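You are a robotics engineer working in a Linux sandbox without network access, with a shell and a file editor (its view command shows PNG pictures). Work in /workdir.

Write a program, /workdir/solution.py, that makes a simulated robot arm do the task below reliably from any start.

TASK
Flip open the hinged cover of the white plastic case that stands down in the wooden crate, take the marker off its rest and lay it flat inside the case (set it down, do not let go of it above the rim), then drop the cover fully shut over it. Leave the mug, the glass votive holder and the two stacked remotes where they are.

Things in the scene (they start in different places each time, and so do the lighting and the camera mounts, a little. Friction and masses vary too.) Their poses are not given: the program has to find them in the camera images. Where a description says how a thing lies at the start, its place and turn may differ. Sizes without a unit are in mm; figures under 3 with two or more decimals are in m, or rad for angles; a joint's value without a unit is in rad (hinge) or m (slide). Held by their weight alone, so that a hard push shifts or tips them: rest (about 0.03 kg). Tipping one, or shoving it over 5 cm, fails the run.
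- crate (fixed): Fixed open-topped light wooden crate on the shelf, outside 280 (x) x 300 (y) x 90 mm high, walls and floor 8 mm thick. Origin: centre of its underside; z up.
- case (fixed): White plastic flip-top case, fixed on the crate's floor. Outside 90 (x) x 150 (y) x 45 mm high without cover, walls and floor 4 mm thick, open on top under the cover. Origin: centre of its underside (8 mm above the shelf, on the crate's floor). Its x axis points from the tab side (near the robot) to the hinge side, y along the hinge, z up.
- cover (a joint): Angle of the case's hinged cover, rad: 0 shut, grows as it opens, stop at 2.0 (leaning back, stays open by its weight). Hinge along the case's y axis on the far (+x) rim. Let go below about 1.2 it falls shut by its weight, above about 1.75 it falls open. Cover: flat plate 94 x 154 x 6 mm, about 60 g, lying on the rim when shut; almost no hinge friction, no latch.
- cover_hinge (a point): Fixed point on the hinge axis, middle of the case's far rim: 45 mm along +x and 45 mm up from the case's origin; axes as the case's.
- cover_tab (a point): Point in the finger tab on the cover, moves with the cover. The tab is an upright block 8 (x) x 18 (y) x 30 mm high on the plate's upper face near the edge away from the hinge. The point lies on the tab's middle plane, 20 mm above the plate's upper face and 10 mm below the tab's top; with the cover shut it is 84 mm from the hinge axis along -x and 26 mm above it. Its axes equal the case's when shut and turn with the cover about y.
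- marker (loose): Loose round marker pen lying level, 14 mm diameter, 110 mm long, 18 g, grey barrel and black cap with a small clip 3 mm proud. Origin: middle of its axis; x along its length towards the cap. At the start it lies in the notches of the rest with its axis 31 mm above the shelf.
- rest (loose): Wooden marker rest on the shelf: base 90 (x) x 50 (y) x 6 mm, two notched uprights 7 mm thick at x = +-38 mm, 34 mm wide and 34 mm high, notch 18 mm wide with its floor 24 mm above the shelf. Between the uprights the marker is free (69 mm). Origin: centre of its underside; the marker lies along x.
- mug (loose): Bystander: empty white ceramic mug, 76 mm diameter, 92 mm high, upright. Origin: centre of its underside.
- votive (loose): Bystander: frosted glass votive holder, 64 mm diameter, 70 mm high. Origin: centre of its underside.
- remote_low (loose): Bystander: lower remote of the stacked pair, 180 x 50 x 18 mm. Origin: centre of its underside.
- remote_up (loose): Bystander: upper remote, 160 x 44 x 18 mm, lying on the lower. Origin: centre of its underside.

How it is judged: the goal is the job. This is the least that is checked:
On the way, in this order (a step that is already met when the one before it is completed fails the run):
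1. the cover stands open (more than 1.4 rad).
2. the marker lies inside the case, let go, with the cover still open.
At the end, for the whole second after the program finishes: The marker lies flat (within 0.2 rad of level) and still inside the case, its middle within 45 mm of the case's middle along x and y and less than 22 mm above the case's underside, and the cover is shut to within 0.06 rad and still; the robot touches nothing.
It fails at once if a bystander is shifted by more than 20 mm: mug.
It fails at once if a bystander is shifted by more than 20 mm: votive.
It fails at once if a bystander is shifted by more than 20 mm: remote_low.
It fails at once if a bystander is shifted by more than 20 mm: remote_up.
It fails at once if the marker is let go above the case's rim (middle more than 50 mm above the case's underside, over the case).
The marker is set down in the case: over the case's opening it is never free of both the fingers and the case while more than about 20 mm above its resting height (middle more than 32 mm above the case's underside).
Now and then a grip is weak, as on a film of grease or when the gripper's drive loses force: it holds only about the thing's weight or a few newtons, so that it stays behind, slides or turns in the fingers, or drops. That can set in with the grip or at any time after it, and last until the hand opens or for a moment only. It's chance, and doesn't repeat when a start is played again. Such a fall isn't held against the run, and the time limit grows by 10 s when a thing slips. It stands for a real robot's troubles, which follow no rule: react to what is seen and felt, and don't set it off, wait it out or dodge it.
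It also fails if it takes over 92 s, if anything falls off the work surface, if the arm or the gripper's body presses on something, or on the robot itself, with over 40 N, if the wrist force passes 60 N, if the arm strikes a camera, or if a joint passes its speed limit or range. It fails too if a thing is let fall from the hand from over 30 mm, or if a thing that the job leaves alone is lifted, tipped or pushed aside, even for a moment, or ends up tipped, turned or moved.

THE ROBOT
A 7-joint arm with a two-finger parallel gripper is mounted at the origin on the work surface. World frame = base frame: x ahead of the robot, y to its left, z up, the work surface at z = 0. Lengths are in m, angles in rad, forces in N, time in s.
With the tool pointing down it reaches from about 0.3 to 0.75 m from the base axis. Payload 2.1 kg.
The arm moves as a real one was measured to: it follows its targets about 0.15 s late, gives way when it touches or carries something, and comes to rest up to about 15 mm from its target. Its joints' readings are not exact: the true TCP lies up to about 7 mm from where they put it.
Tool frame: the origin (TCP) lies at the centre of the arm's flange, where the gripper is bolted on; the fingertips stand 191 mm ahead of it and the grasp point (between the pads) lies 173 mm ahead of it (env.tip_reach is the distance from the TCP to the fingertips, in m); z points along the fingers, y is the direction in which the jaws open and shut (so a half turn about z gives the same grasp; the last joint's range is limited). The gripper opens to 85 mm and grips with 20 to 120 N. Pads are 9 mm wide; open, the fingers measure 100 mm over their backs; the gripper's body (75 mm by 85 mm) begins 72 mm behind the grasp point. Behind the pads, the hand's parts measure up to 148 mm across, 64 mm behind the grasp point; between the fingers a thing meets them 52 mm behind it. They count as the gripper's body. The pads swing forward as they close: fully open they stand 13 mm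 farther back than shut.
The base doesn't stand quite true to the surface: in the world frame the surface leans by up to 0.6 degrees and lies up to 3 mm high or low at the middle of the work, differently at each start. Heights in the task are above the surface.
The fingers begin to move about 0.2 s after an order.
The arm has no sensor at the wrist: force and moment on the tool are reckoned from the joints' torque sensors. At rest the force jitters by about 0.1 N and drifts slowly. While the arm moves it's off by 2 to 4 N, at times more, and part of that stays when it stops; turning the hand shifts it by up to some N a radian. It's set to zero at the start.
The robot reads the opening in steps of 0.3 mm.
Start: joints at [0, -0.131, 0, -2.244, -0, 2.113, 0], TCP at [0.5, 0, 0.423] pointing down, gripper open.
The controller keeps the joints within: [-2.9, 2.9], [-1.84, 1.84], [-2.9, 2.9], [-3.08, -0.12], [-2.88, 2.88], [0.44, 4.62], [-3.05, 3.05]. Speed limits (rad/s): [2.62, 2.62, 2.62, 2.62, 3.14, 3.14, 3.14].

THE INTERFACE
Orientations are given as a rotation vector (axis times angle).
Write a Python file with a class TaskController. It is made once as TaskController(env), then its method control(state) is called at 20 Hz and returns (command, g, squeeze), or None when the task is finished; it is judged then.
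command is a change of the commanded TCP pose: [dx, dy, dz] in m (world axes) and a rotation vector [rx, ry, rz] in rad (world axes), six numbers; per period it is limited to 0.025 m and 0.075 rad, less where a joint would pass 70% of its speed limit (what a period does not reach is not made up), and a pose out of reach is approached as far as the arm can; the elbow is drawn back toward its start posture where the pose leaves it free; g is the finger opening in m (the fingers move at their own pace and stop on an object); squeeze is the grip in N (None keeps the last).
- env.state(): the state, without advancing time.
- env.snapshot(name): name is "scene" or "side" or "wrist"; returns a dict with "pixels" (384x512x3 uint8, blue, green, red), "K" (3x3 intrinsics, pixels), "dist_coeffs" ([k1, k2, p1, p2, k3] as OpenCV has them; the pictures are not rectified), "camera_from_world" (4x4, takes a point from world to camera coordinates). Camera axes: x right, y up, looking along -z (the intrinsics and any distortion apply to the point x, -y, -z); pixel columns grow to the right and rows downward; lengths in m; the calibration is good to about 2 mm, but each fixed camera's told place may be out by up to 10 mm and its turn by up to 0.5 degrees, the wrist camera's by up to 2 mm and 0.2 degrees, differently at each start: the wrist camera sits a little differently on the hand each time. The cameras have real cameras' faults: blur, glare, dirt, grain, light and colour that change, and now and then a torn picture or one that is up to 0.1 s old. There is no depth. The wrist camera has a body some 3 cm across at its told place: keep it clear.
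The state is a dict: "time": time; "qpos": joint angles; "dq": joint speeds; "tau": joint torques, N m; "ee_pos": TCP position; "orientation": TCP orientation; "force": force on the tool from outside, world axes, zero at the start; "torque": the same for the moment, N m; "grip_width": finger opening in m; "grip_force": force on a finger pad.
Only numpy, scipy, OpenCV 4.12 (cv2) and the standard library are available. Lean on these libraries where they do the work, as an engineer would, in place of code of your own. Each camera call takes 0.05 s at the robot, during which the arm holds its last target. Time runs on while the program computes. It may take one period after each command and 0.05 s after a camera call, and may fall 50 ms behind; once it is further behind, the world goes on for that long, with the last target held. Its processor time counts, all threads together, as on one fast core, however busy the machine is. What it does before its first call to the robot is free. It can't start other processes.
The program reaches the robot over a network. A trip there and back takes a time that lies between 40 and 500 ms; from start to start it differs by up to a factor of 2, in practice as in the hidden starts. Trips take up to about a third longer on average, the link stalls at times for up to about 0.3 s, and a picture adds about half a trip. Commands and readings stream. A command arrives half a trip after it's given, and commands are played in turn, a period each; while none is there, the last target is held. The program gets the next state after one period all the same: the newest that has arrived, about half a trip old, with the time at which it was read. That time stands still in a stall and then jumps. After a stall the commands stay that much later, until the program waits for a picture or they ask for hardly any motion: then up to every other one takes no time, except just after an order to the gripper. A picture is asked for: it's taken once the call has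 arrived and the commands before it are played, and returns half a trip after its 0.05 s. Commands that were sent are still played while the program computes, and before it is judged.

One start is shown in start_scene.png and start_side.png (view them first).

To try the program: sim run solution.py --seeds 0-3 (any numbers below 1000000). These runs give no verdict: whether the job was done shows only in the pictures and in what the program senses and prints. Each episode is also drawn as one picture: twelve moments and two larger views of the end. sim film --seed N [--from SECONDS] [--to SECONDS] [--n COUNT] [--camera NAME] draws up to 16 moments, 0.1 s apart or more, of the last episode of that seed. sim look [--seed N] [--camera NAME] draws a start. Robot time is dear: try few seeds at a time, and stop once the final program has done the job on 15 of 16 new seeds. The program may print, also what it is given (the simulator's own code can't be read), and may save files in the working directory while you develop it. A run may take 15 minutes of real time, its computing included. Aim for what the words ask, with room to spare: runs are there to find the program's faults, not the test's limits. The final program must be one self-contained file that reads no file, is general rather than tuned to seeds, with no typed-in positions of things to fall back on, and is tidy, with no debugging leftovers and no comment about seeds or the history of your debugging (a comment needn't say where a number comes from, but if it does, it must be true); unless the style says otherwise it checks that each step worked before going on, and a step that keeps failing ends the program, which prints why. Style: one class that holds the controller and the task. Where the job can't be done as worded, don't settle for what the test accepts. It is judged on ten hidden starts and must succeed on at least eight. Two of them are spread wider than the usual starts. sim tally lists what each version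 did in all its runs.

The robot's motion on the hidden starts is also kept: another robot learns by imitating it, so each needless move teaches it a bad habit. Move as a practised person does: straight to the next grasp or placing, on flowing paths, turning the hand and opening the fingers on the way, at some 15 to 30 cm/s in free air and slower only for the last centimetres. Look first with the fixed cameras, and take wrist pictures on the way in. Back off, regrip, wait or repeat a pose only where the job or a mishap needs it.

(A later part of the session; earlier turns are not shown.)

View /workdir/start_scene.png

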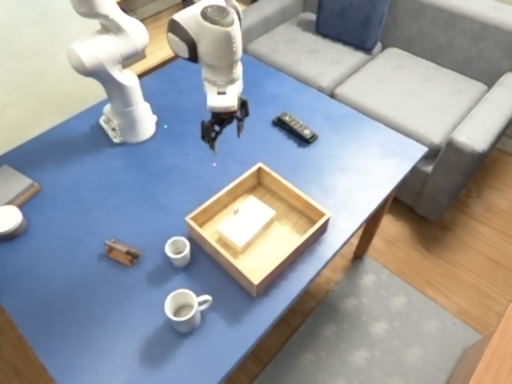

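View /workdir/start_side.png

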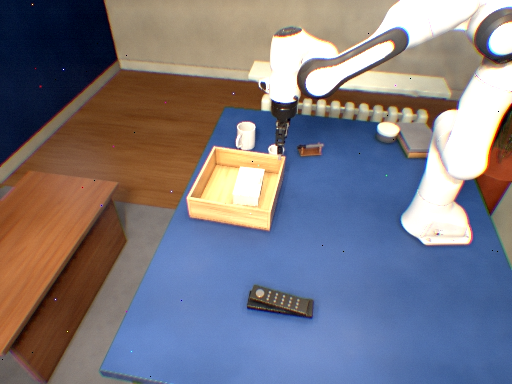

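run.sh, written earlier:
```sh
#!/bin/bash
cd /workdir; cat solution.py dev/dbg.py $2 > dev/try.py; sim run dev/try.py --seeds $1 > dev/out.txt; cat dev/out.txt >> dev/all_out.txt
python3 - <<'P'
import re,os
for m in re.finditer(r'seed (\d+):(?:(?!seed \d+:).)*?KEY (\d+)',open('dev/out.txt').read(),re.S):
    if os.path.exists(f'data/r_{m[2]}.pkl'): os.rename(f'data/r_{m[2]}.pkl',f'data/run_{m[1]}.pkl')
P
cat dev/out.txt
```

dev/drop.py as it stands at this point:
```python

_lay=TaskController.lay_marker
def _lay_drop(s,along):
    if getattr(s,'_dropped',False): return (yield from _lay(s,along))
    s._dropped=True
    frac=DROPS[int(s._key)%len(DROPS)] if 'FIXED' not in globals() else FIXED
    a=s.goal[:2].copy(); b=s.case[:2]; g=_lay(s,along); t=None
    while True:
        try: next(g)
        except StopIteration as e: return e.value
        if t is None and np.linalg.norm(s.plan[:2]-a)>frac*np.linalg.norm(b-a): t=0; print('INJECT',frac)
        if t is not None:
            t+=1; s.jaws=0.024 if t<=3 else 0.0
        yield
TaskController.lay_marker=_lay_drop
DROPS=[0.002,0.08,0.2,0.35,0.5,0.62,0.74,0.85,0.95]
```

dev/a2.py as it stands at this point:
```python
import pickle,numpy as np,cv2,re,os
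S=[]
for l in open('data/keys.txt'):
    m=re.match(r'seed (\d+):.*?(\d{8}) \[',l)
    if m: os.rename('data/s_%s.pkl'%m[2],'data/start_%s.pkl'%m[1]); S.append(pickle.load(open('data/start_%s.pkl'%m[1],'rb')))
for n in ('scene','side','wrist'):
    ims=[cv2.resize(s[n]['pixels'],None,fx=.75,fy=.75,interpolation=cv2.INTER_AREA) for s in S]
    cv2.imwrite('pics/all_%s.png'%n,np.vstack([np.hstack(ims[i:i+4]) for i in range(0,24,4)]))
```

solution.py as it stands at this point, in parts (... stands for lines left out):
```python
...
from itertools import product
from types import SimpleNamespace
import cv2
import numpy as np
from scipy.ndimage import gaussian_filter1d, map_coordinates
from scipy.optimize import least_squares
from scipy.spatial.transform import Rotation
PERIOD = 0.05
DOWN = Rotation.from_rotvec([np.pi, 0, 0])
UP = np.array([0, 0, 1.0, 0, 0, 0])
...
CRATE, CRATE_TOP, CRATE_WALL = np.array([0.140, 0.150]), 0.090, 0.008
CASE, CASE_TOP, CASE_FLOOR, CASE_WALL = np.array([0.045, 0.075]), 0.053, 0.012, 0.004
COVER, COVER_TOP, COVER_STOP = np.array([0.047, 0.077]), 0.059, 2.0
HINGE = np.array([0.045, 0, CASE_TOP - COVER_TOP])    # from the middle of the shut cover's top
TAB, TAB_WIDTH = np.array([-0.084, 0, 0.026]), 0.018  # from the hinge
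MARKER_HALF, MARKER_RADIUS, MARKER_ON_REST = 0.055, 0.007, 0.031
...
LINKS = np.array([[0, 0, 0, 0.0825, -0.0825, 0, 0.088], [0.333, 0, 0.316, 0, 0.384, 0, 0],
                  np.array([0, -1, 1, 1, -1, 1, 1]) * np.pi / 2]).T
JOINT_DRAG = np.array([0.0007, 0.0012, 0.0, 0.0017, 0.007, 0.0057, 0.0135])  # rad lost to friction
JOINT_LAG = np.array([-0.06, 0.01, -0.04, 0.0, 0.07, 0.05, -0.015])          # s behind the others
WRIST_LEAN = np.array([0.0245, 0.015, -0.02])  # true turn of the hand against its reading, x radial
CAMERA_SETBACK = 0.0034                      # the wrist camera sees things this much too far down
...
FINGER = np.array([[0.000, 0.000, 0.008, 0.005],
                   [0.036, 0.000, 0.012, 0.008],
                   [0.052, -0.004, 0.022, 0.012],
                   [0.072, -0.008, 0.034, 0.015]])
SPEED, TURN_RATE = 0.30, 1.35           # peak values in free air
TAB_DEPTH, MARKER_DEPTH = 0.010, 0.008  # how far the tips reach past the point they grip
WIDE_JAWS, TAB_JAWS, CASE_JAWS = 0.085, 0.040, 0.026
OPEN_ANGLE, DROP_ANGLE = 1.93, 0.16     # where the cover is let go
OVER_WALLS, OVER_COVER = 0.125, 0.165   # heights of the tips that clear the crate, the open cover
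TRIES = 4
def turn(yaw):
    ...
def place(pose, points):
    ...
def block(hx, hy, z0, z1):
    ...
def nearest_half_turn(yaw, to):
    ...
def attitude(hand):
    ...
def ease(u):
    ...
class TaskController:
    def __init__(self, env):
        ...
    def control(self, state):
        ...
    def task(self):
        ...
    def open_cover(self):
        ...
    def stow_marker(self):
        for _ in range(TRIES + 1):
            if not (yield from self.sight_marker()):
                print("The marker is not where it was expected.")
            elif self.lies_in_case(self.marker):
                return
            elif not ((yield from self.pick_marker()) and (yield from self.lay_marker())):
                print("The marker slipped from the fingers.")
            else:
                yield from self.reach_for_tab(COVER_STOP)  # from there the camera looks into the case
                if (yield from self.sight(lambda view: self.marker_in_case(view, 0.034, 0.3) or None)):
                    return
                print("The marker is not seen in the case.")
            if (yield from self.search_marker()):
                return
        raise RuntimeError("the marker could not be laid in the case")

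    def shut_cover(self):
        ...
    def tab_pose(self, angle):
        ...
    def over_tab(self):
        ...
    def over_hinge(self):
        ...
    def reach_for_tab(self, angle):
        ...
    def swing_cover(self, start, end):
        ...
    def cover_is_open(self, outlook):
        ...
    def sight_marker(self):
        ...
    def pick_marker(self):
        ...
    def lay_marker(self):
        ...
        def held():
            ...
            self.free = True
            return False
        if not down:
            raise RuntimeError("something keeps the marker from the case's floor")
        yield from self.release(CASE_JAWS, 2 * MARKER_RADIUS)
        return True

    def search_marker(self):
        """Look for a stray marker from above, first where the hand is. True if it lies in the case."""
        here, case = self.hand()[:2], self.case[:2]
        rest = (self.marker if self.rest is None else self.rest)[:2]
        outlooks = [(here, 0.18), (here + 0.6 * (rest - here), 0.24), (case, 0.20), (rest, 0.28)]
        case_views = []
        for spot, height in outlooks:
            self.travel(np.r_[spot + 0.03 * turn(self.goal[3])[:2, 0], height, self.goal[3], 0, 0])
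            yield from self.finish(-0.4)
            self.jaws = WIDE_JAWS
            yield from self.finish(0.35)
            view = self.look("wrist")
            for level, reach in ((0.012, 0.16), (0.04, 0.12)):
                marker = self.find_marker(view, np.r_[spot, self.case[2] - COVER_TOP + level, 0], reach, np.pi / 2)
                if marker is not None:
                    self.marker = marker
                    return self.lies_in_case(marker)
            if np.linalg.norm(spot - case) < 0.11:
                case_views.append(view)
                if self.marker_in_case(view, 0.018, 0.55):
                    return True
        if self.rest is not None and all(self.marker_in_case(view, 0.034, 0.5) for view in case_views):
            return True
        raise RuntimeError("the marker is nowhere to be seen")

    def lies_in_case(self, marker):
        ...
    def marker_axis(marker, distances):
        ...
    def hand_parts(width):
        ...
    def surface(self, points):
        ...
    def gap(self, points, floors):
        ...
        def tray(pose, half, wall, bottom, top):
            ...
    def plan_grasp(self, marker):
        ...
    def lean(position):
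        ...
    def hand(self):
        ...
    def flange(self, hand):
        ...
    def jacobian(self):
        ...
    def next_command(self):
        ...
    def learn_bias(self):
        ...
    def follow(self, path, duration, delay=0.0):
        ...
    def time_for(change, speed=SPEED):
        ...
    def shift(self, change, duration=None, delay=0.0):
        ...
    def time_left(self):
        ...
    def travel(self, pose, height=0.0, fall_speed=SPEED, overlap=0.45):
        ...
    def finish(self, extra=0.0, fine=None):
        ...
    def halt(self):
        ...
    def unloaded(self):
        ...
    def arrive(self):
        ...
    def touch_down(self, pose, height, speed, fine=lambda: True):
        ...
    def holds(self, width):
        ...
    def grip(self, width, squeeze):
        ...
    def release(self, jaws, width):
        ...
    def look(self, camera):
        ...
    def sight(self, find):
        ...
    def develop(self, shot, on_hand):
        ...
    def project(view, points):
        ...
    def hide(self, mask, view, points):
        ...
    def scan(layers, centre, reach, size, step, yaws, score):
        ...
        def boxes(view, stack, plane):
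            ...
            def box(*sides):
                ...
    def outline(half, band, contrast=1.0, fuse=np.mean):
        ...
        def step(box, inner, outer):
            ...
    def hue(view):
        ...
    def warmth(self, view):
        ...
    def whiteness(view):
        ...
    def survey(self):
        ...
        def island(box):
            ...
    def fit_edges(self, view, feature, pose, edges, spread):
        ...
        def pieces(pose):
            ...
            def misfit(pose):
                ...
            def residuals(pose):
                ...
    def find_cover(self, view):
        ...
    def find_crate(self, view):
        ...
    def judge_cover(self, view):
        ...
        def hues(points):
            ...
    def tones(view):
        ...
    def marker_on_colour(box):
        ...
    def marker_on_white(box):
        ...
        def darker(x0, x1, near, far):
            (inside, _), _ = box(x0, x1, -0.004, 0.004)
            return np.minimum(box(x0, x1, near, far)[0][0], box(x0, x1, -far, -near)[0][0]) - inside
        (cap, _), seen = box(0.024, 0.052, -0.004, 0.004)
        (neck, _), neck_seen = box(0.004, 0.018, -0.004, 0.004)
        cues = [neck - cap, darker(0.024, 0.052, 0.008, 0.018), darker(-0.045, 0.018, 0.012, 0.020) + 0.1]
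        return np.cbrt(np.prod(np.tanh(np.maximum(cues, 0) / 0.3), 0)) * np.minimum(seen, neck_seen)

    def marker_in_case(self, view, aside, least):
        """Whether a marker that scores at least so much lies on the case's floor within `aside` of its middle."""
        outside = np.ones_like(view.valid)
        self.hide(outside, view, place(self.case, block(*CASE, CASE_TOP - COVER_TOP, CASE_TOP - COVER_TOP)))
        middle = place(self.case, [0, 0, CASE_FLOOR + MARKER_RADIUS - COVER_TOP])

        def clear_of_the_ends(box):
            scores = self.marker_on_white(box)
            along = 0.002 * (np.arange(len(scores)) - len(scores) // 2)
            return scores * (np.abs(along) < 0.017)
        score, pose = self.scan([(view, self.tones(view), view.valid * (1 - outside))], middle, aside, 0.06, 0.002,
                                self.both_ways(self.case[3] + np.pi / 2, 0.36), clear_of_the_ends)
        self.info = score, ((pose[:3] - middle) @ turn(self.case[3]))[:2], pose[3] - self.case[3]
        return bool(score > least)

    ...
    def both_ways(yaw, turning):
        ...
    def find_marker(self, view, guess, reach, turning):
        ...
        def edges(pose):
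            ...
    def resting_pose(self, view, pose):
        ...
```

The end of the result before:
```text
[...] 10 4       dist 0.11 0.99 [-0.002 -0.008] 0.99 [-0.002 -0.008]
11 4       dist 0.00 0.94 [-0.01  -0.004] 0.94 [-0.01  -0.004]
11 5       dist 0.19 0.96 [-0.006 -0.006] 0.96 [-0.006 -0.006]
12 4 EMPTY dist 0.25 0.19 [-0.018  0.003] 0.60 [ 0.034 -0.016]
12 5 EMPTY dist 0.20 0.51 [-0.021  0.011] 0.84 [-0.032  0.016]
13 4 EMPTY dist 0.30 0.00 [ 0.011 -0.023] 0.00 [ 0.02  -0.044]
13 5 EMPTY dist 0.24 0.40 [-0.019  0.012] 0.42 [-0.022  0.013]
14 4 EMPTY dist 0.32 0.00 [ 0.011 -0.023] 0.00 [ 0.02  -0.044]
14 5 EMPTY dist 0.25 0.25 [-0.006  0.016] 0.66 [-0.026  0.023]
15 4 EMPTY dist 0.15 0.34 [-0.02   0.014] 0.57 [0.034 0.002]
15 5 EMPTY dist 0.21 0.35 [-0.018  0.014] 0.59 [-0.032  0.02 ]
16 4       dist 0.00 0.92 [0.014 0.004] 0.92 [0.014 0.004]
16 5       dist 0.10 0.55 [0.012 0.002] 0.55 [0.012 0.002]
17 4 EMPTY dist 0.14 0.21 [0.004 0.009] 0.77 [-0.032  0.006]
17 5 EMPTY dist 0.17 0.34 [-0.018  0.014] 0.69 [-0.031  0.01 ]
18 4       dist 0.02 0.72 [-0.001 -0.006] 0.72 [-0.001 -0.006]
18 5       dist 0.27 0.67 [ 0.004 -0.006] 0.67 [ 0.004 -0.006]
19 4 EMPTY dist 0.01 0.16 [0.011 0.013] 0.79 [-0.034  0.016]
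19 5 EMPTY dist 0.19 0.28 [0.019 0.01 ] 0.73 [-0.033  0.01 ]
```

```bash
cd /workdir; python3 - <<'E'
s=open('solution.py').read()
def rep(a,b):
    global s
    assert s.count(a)==1,a
    s=s.replace(a,b)
rep("lambda view: self.marker_in_case(view, 0.034, 0.3) or None","lambda view: self.marker_in_case(view) or None")
rep('''        for _ in range(TRIES + 1):
            if not (yield from self.sight_marker()):''','''        for _ in range(TRIES + 1):
            laid = False
            if not (yield from self.sight_marker()):''')
rep('''            else:
                yield from self.reach_for_tab(COVER_STOP)  # from''','''            else:
                laid = True
                yield from self.reach_for_tab(COVER_STOP)  # from''')
rep("if (yield from self.search_marker()):","if (yield from self.search_marker(laid)):")
rep("def search_marker(self):","def search_marker(self, laid):")
rep('''        case_views = []
        for spot, height in outlooks:''','''        for spot, height in [(case, 0.18)] if laid else outlooks:''')
rep('''            if np.linalg.norm(spot - case) < 0.11:
                case_views.append(view)
                if self.marker_in_case(view, 0.018, 0.55):
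                    return True
        if self.rest is not None and all(self.marker_in_case(view, 0.034, 0.5) for view in case_views):
            return True
''','''            if np.linalg.norm(spot - case) < 0.11 and self.marker_in_case(view):
                return True
        if laid or (self.rest is not None and np.linalg.norm(here - case) < 0.03):
            print("The marker is not seen, but it left the fingers inside the case and lies nowhere around.")
            return True
''')
rep('''    def marker_in_case(self, view, aside, least):
        """Whether a marker that scores at least so much lies on the case's floor within `aside` of its middle."""''','''    def marker_in_case(self, view):
        """Whether the marker is seen on the middle of the case's floor; along the walls shadows mimic it."""''')
rep("middle, aside, 0.06","middle, 0.0201, 0.06")
rep("score > least","score > 0.5")
open('solution.py','w').write(s)
d=open('dev/drop.py').read()
d=d.replace("def _lay_drop(s,along):","def _lay_drop(s):").replace("_lay(s,along)","_lay(s)")
d=d.replace("np.linalg.norm(s.plan[:2]-a)>frac*np.linalg.norm(b-a)","(np.linalg.norm(s.plan[:2]-a)>frac if frac>0 else np.linalg.norm(s.plan[:2]-b)<-frac)")
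d=d.replace("DROPS[int(s._key)%len(DROPS)] if 'FIXED' not in globals() else FIXED","DROPS[s._key]")
d=d[:d.index("DROPS=[")]
open('dev/drop.py','w').write(d)
E
cat > dev/mk.py <<'E'
import sys,re
keys={int(m[1]):m[2] for m in re.finditer(r'seed (\d+):.*?(\d{8}) \[',open('/workdir/data/keys.txt').read())}
D={keys[int(a.split(':')[0])]:float(a.split(':')[1]) for a in sys.argv[2:]}
open('/workdir/dev/inj.py','w').write(open(sys.argv[1]).read()+'\nDROPS=%r\n'%D)
E
python3 dev/mk.py dev/drop.py 17:0.08 18:-0.135 19:-0.15 20:-0.11 21:0.0005 22:-0.19
dev/run.sh 17-22 dev/inj.py | grep -v -e release -e survey -e KEY -e printed -e drawn | sed 's/np.float[0-9]*//g; s/array//g'
```

```text
seed 17: ran (28.16 s, 0.36 s of it while the program computed)
  peaks (forces smoothed over 0.04 s; joint_speed as a share of its limit): {'wrist_N': 13.4, 'joint_speed': 0.43}
    1.71 find_cover [0.5499 0.066  0.0616 0.0041] [1.     0.5    0.8571 0.5   ]
    2.70 arrive True [-2.9 -0.5 -1.3]
    3.27 grip True (([-0.5, -0.5,  0.4]), 0.0169)
    8.21 find_marker [ 0.418  -0.2576  0.0317  0.1081  0.    ] ((0.5681608), ([1. , 0.9, 1. , 1. ]), (-0.0019721043516296513))
    8.21 lies_in_case False 
    8.21 plan_grasp (([ 0.418 , -0.2576,  0.0237,  0.1081,  0.    ,  0.    ]), 0.032, 0) 
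    9.41 arrive True [-2.8  1.5 -1.1]
    9.95 grip True (([ 1. , -0.3,  1. ]), 0.0113)
    INJECT 0.08
    11.40 touch_down False [ -84.6728 -202.9576  111.7583]
    The marker slipped from the fingers.
    12.93 find_marker [ 0.4866 -0.1279  0.0085  0.585  -0.    ] ((0.62037814), ([1.   , 0.875, 1.   , 1.   ]), (-0.007274993556208402))
    12.93 lies_in_case False 
    12.93 search_marker False 
    14.18 find_marker [ 0.487  -0.1276  0.0085  0.5877 -0.    ] ((0.6466408), ([1.    , 0.7778, 1.    , 1.    ]), (0.0009423197654110146))
    14.18 lies_in_case False 
    14.18 plan_grasp (([ 0.467 , -0.1409,  0.0005,  0.5877, -0.    ,  0.    ]), 0.032, 0.024) 
    16.75 touch_down True [ 0.8785  0.2529 -1.2842]
    17.25 grip True (([ 3.1, -0.2,  1.7]), 0.0113)
    20.00 touch_down True [-3.8581 -1.2872  0.0715]
    23.02 marker_in_case True ((0.9985005), ([-0.   , -0.008]), (1.5707963267948966))
    23.02 arrive True [-2.9  1.5  0.3]
    23.53 grip True (([-0.5, -1. , -1.8]), 0.0169)
    26.83 find_cover [0.5497 0.066  0.0615 0.0047] [1.     0.5    0.8462 0.625 ]
    26.83 judge_cover False [-0.0002 -0.     -0.0001  0.0006]
    Done: the marker lies in the shut case.
seed 18: ran (23.83 s, 0.35 s of it while the program computed)
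  peaks (forces smoothed over 0.04 s; joint_speed as a share of its limit): {'wrist_N': 6.82, 'joint_speed': 0.45}
    2.07 find_cover [ 0.494   0.1647  0.0611 -0.0962] [0.8    0.5    0.8571 0.5   ]
    3.37 arrive True [-3.8 -2.6 -1.7]
    4.12 grip True (([-1.3, -0.6,  0.1]), 0.0169)
    10.13 find_marker [ 0.3624 -0.3576  0.0338  0.2373  0.    ] ((0.674473), ([0.8, 1. , 1. , 1. ]), (0.0006435183546726203))
    10.13 lies_in_case False 
    10.13 plan_grasp (([ 0.3624, -0.3576,  0.0258,  0.2373,  0.    ,  0.    ]), 0.032, 0) 
    11.23 arrive True [-2.3  2.1 -1.6]
    11.72 grip True (([ 1.2, -0.3,  0.1]), 0.0113)
    INJECT -0.135
    14.43 touch_down False [-32.0524 -95.2268 115.4869]
    The marker slipped from the fingers.
    15.97 find_marker None ((0.33012602), ([1., 1., 0., 1.]), (-0.0056080153339446576))
    15.97 find_marker None ((0.34211564), ([1.    , 0.8571, 0.    , 1.    ]), (-0.010022537901230012))
    15.97 marker_in_case True ((0.56341684), ([-0.002,  0.   ]), (1.5707963267948966))
    15.97 search_marker True 
    18.72 arrive True [-3.2 -1.  -2.3]
    19.26 grip True (([-1.3, -0.9, -0.8]), 0.0169)
    22.50 find_cover [ 0.4937  0.1649  0.0611 -0.0942] [0.8667 0.5    0.8571 0.625 ]
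    22.50 judge_cover False [-0.0002  0.0002 -0.0001  0.002 ]
    Done: the marker lies in the shut case.
seed 19: ran (28.29 s, 0.47 s of it while the program computed)
  peaks (forces smoothed over 0.04 s; joint_speed as a share of its limit): {'wrist_N': 10.15, 'joint_speed': 0.71}
    2.06 find_cover [ 0.5804  0.1455  0.0599 -0.1219] [1.     0.5556 0.7857 0.6667]
    3.01 arrive True [-2.9 -1.8  1.8]
    3.67 grip True (([-2.8,  0.5,  0.4]), 0.0169)
    8.61 find_marker [ 0.5165 -0.2345  0.0292 -0.3358  0.    ] ((0.78726655), ([0.9, 0.9, 1. , 1. ]), (-0.002771234460802855))
    8.61 lies_in_case False 
    8.61 plan_grasp (([ 0.5165, -0.2345,  0.0212, -0.3358,  0.    ,  0.    ]), 0.032, 0) 
    9.61 arrive True [-2.2 -1.   1.3]
    10.10 grip True (([-0.7, -0.2, -0.8]), 0.0116)
    INJECT -0.15
    12.11 touch_down False [ -27.2718 -110.709   114.4724]
    The marker slipped from the fingers.
    13.88 find_marker [ 0.5612  0.0356  0.0423 -1.1205  0.4072] ((0.7132814), ([0.5, 1. , 1. , 1. ]), (-0.019286192983305545))
    13.88 lies_in_case False 
    13.88 search_marker False 
    15.29 find_marker [ 0.555   0.0457  0.0542 -1.1331  0.2054] ((0.60190934), ([0.875 , 0.8889, 1.    , 1.    ]), (-0.004128991554854043))
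    15.29 lies_in_case False 
    15.29 plan_grasp (([ 0.5543,  0.0472,  0.0464, -1.1331,  0.2054,  0.    ]), 0.032, 0) 
    17.29 arrive True [-1.  -0.5  2.7]
    17.93 grip True (([-1. , -0.7,  0.6]), 0.0107)
    19.64 touch_down True [-3.1245  5.1816  7.276 ]
    22.83 marker_in_case True ((0.9962926), ([ 0.012, -0.016]), (4.71238898038469))
    23.04 arrive True [-2.8 -1.9 -2.7]
    23.62 grip True (([0.5, 0.4, 1.1]), 0.0166)
    26.96 find_cover [ 0.58    0.1455  0.0598 -0.1233] [1.     0.5    0.8571 0.625 ]
    26.96 judge_cover False [-0.0004  0.     -0.0001 -0.0014]
    Done: the marker lies in the shut case.
seed 20: ran (26.92 s, 0.36 s of it while the program computed)
  peaks (forces smoothed over 0.04 s; joint_speed as a share of its limit): {'wrist_N': 8.16, 'joint_speed': 0.6}
    1.54 find_cover [ 0.5044 -0.0129  0.061   0.247 ] [1.     0.5    0.8571 0.5   ]
    2.54 arrive True [-2.7  1.5 -1.1]
    3.18 grip True (([-0.4,  0.2,  0.6]), 0.0169)
    7.67 find_marker [ 0.3917 -0.1928  0.0344 -0.4417  0.    ] ((0.72698915), ([1., 1., 1., 1.]), (0.001439443649575843))
    7.67 lies_in_case False 
    7.67 plan_grasp (([ 0.3917, -0.1928,  0.0264, -0.4417,  0.    ,  0.    ]), 0.032, 0) 
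    8.82 arrive True [-2.4 -0.8 -0.6]
    9.29 grip True (([ 0.9, -0.3,  1. ]), 0.0113)
    INJECT -0.11
    10.77 touch_down False [-34.7742 -49.4494 112.8562]
    The marker slipped from the fingers.
    12.53 find_marker [ 0.4863 -0.0481  0.0565 -0.6036  0.2771] ((0.6874222), ([1., 1., 1., 1.]), (0.016541250800978628))
    12.53 lies_in_case False 
    12.53 search_marker False 
    14.07 find_marker [ 0.488  -0.0495  0.0625 -0.6094 -0.    ] ((0.690448), ([1., 1., 1., 1.]), (0.006396257746458189))
    14.07 lies_in_case False 
    14.07 plan_grasp (([ 0.488 , -0.0495,  0.0545, -0.6094, -0.    ,  0.    ]), 0.032, 0) 
    15.88 arrive True [-1.8 -0.2  2.1]
    16.39 grip True (([-1.6, -0.6,  1.2]), 0.0113)
    18.63 touch_down True [-3.7503 -0.5597  2.4087]
    21.63 marker_in_case True ((0.99806726), ([ 0.004, -0.008]), (4.712388980384691))
    21.63 arrive True [-2.4  3.  -2.7]
    22.13 grip True (([-1.3, -0.3, -2.7]), 0.0169)
    25.57 find_cover [ 0.5043 -0.0126  0.0607  0.2445] [1.     0.5    0.8571 0.5   ]
    25.57 judge_cover False [-0.0001  0.0003 -0.0003 -0.0026]
    Done: the marker lies in the shut case.
seed 21: ran (30.63 s, 0.33 s of it while the program computed)
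  peaks (forces smoothed over 0.04 s; joint_speed as a share of its limit): {'wrist_N': 14.75, 'joint_speed': 0.45}
    2.23 find_cover [ 0.5801  0.1608  0.0595 -0.3203] [1.     0.5    0.8571 0.375 ]
    3.28 arrive True [-2.2 -1.  -1.5]
    3.82 grip True (([ 0.1, -0.1,  0. ]), 0.0169)
    8.84 find_marker [ 0.4241 -0.1991  0.0322  0.0177  0.    ] ((0.6963211), ([0.8, 1. , 1. , 1. ]), (0.0006791541017642788))
    8.84 lies_in_case False 
    8.84 plan_grasp (([ 0.4241, -0.1991,  0.0242,  0.0177,  0.    ,  0.    ]), 0.032, 0) 
    9.82 arrive True [-2.3  0.4  2.3]
    10.56 grip True (([-1.3,  0. , -1. ]), 0.0116)
    INJECT 0.0005
    11.66 touch_down False [-149.3869 -356.2122  113.3924]
    The marker slipped from the fingers.
    13.47 find_marker [ 0.4285 -0.2556  0.0085 -0.8389 -0.    ] ((0.6767551), ([1., 1., 1., 1.]), (0.009290353932550236))
    13.47 lies_in_case False 
    13.47 search_marker False 
    15.60 find_marker [ 0.4288 -0.2541  0.0093 -0.8464  0.0134] ((0.6234281), ([0.8889, 1.    , 1.    , 1.    ]), (0.003938994795851299))
    15.60 lies_in_case False 
    15.60 plan_grasp (([ 0.4287, -0.254 ,  0.0013, -0.8464,  0.0134,  0.    ]), 0.032, 0) 
    17.88 touch_down True [-0.6393  0.3365  2.5565]
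    18.43 grip True (([1.5, 1.2, 1.1]), 0.0116)
    22.18 touch_down True [-2.1696 -1.1584  0.9221]
    25.18 marker_in_case True ((0.9986346), ([ 0.02 , -0.006]), (4.71238898038469))
    25.42 arrive True [-2.4  0.8 -2.4]
    25.98 grip True (([ 0.6, -0.4, -0.9]), 0.0169)
    29.29 find_cover [ 0.5797  0.1608  0.0597 -0.3185] [1.     0.5    0.8571 0.625 ]
    29.29 judge_cover False [-0.0005 -0.      0.0002  0.0018]
    Done: the marker lies in the shut case.
seed 22: ran (29.32 s, 0.42 s of it while the program computed)
  peaks (forces smoothed over 0.04 s; joint_speed as a share of its limit): {'wrist_N': 10.49, 'joint_speed': 0.4}
    1.40 find_cover [ 0.5376 -0.0084  0.057   0.2108] [1.     0.5    0.8571 0.5   ]
    2.41 arrive True [-3.   1.6 -3. ]
    2.92 grip True (([ 0.2, -0.4, -0.6]), 0.0169)
    8.34 find_marker [ 0.3089 -0.3206  0.0305 -0.7759  0.    ] ((0.8202353), ([0.9, 1. , 1. , 1. ]), (0.0015309331628308755))
    8.34 lies_in_case False 
    8.34 plan_grasp (([ 0.3089, -0.3206,  0.0225, -0.7759,  0.    ,  0.    ]), 0.032, 0) 
    9.54 arrive True [-2.6 -1.  -1.3]
    10.04 grip True (([ 0.3,  0.1, -0. ]), 0.0116)
    INJECT -0.19
    11.83 touch_down False [ -95.3741 -121.6671  120.0348]
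    The marker slipped from the fingers.
    13.47 find_marker [ 0.4961 -0.0748  0.0183 -1.228  -0.0956] ((0.5976833), ([0.875, 1.   , 1.   , 1.   ]), (0.007290908185893334))
    13.47 lies_in_case False 
    13.47 search_marker False 
    14.76 find_marker [ 0.4968 -0.0757  0.0137 -1.2109 -0.0136] ((0.6280106), ([1.  , 0.75, 1.  , 1.  ]), (-0.00278836210745783))
    14.76 lies_in_case False 
    14.76 plan_grasp (([ 0.5095, -0.1095,  0.0062, -1.2109, -0.0136,  0.    ]), 0.026, -0.036) 
    17.91 touch_down True [-1.2149  0.3611  0.9575]
    18.36 grip True (([-0. ,  0.5,  0.5]), 0.0135)
    20.60 touch_down True [-1.3733 -0.4651  1.7891]
    23.80 marker_in_case True ((0.99983096), ([ 0.0037, -0.0025]), (4.59238898038469))
    24.21 arrive True [ 1.1  2.3 -1.9]
    24.76 grip True (([ 1.6, -1.4, -1.1]), 0.0169)
    27.98 find_cover [ 0.5375 -0.0083  0.0571  0.2108] [1.     0.5    0.8571 0.5   ]
    27.98 judge_cover False [-0.0002  0.0002  0.0001 -0.0001]
    Done: the marker lies in the shut case.
6 run
```

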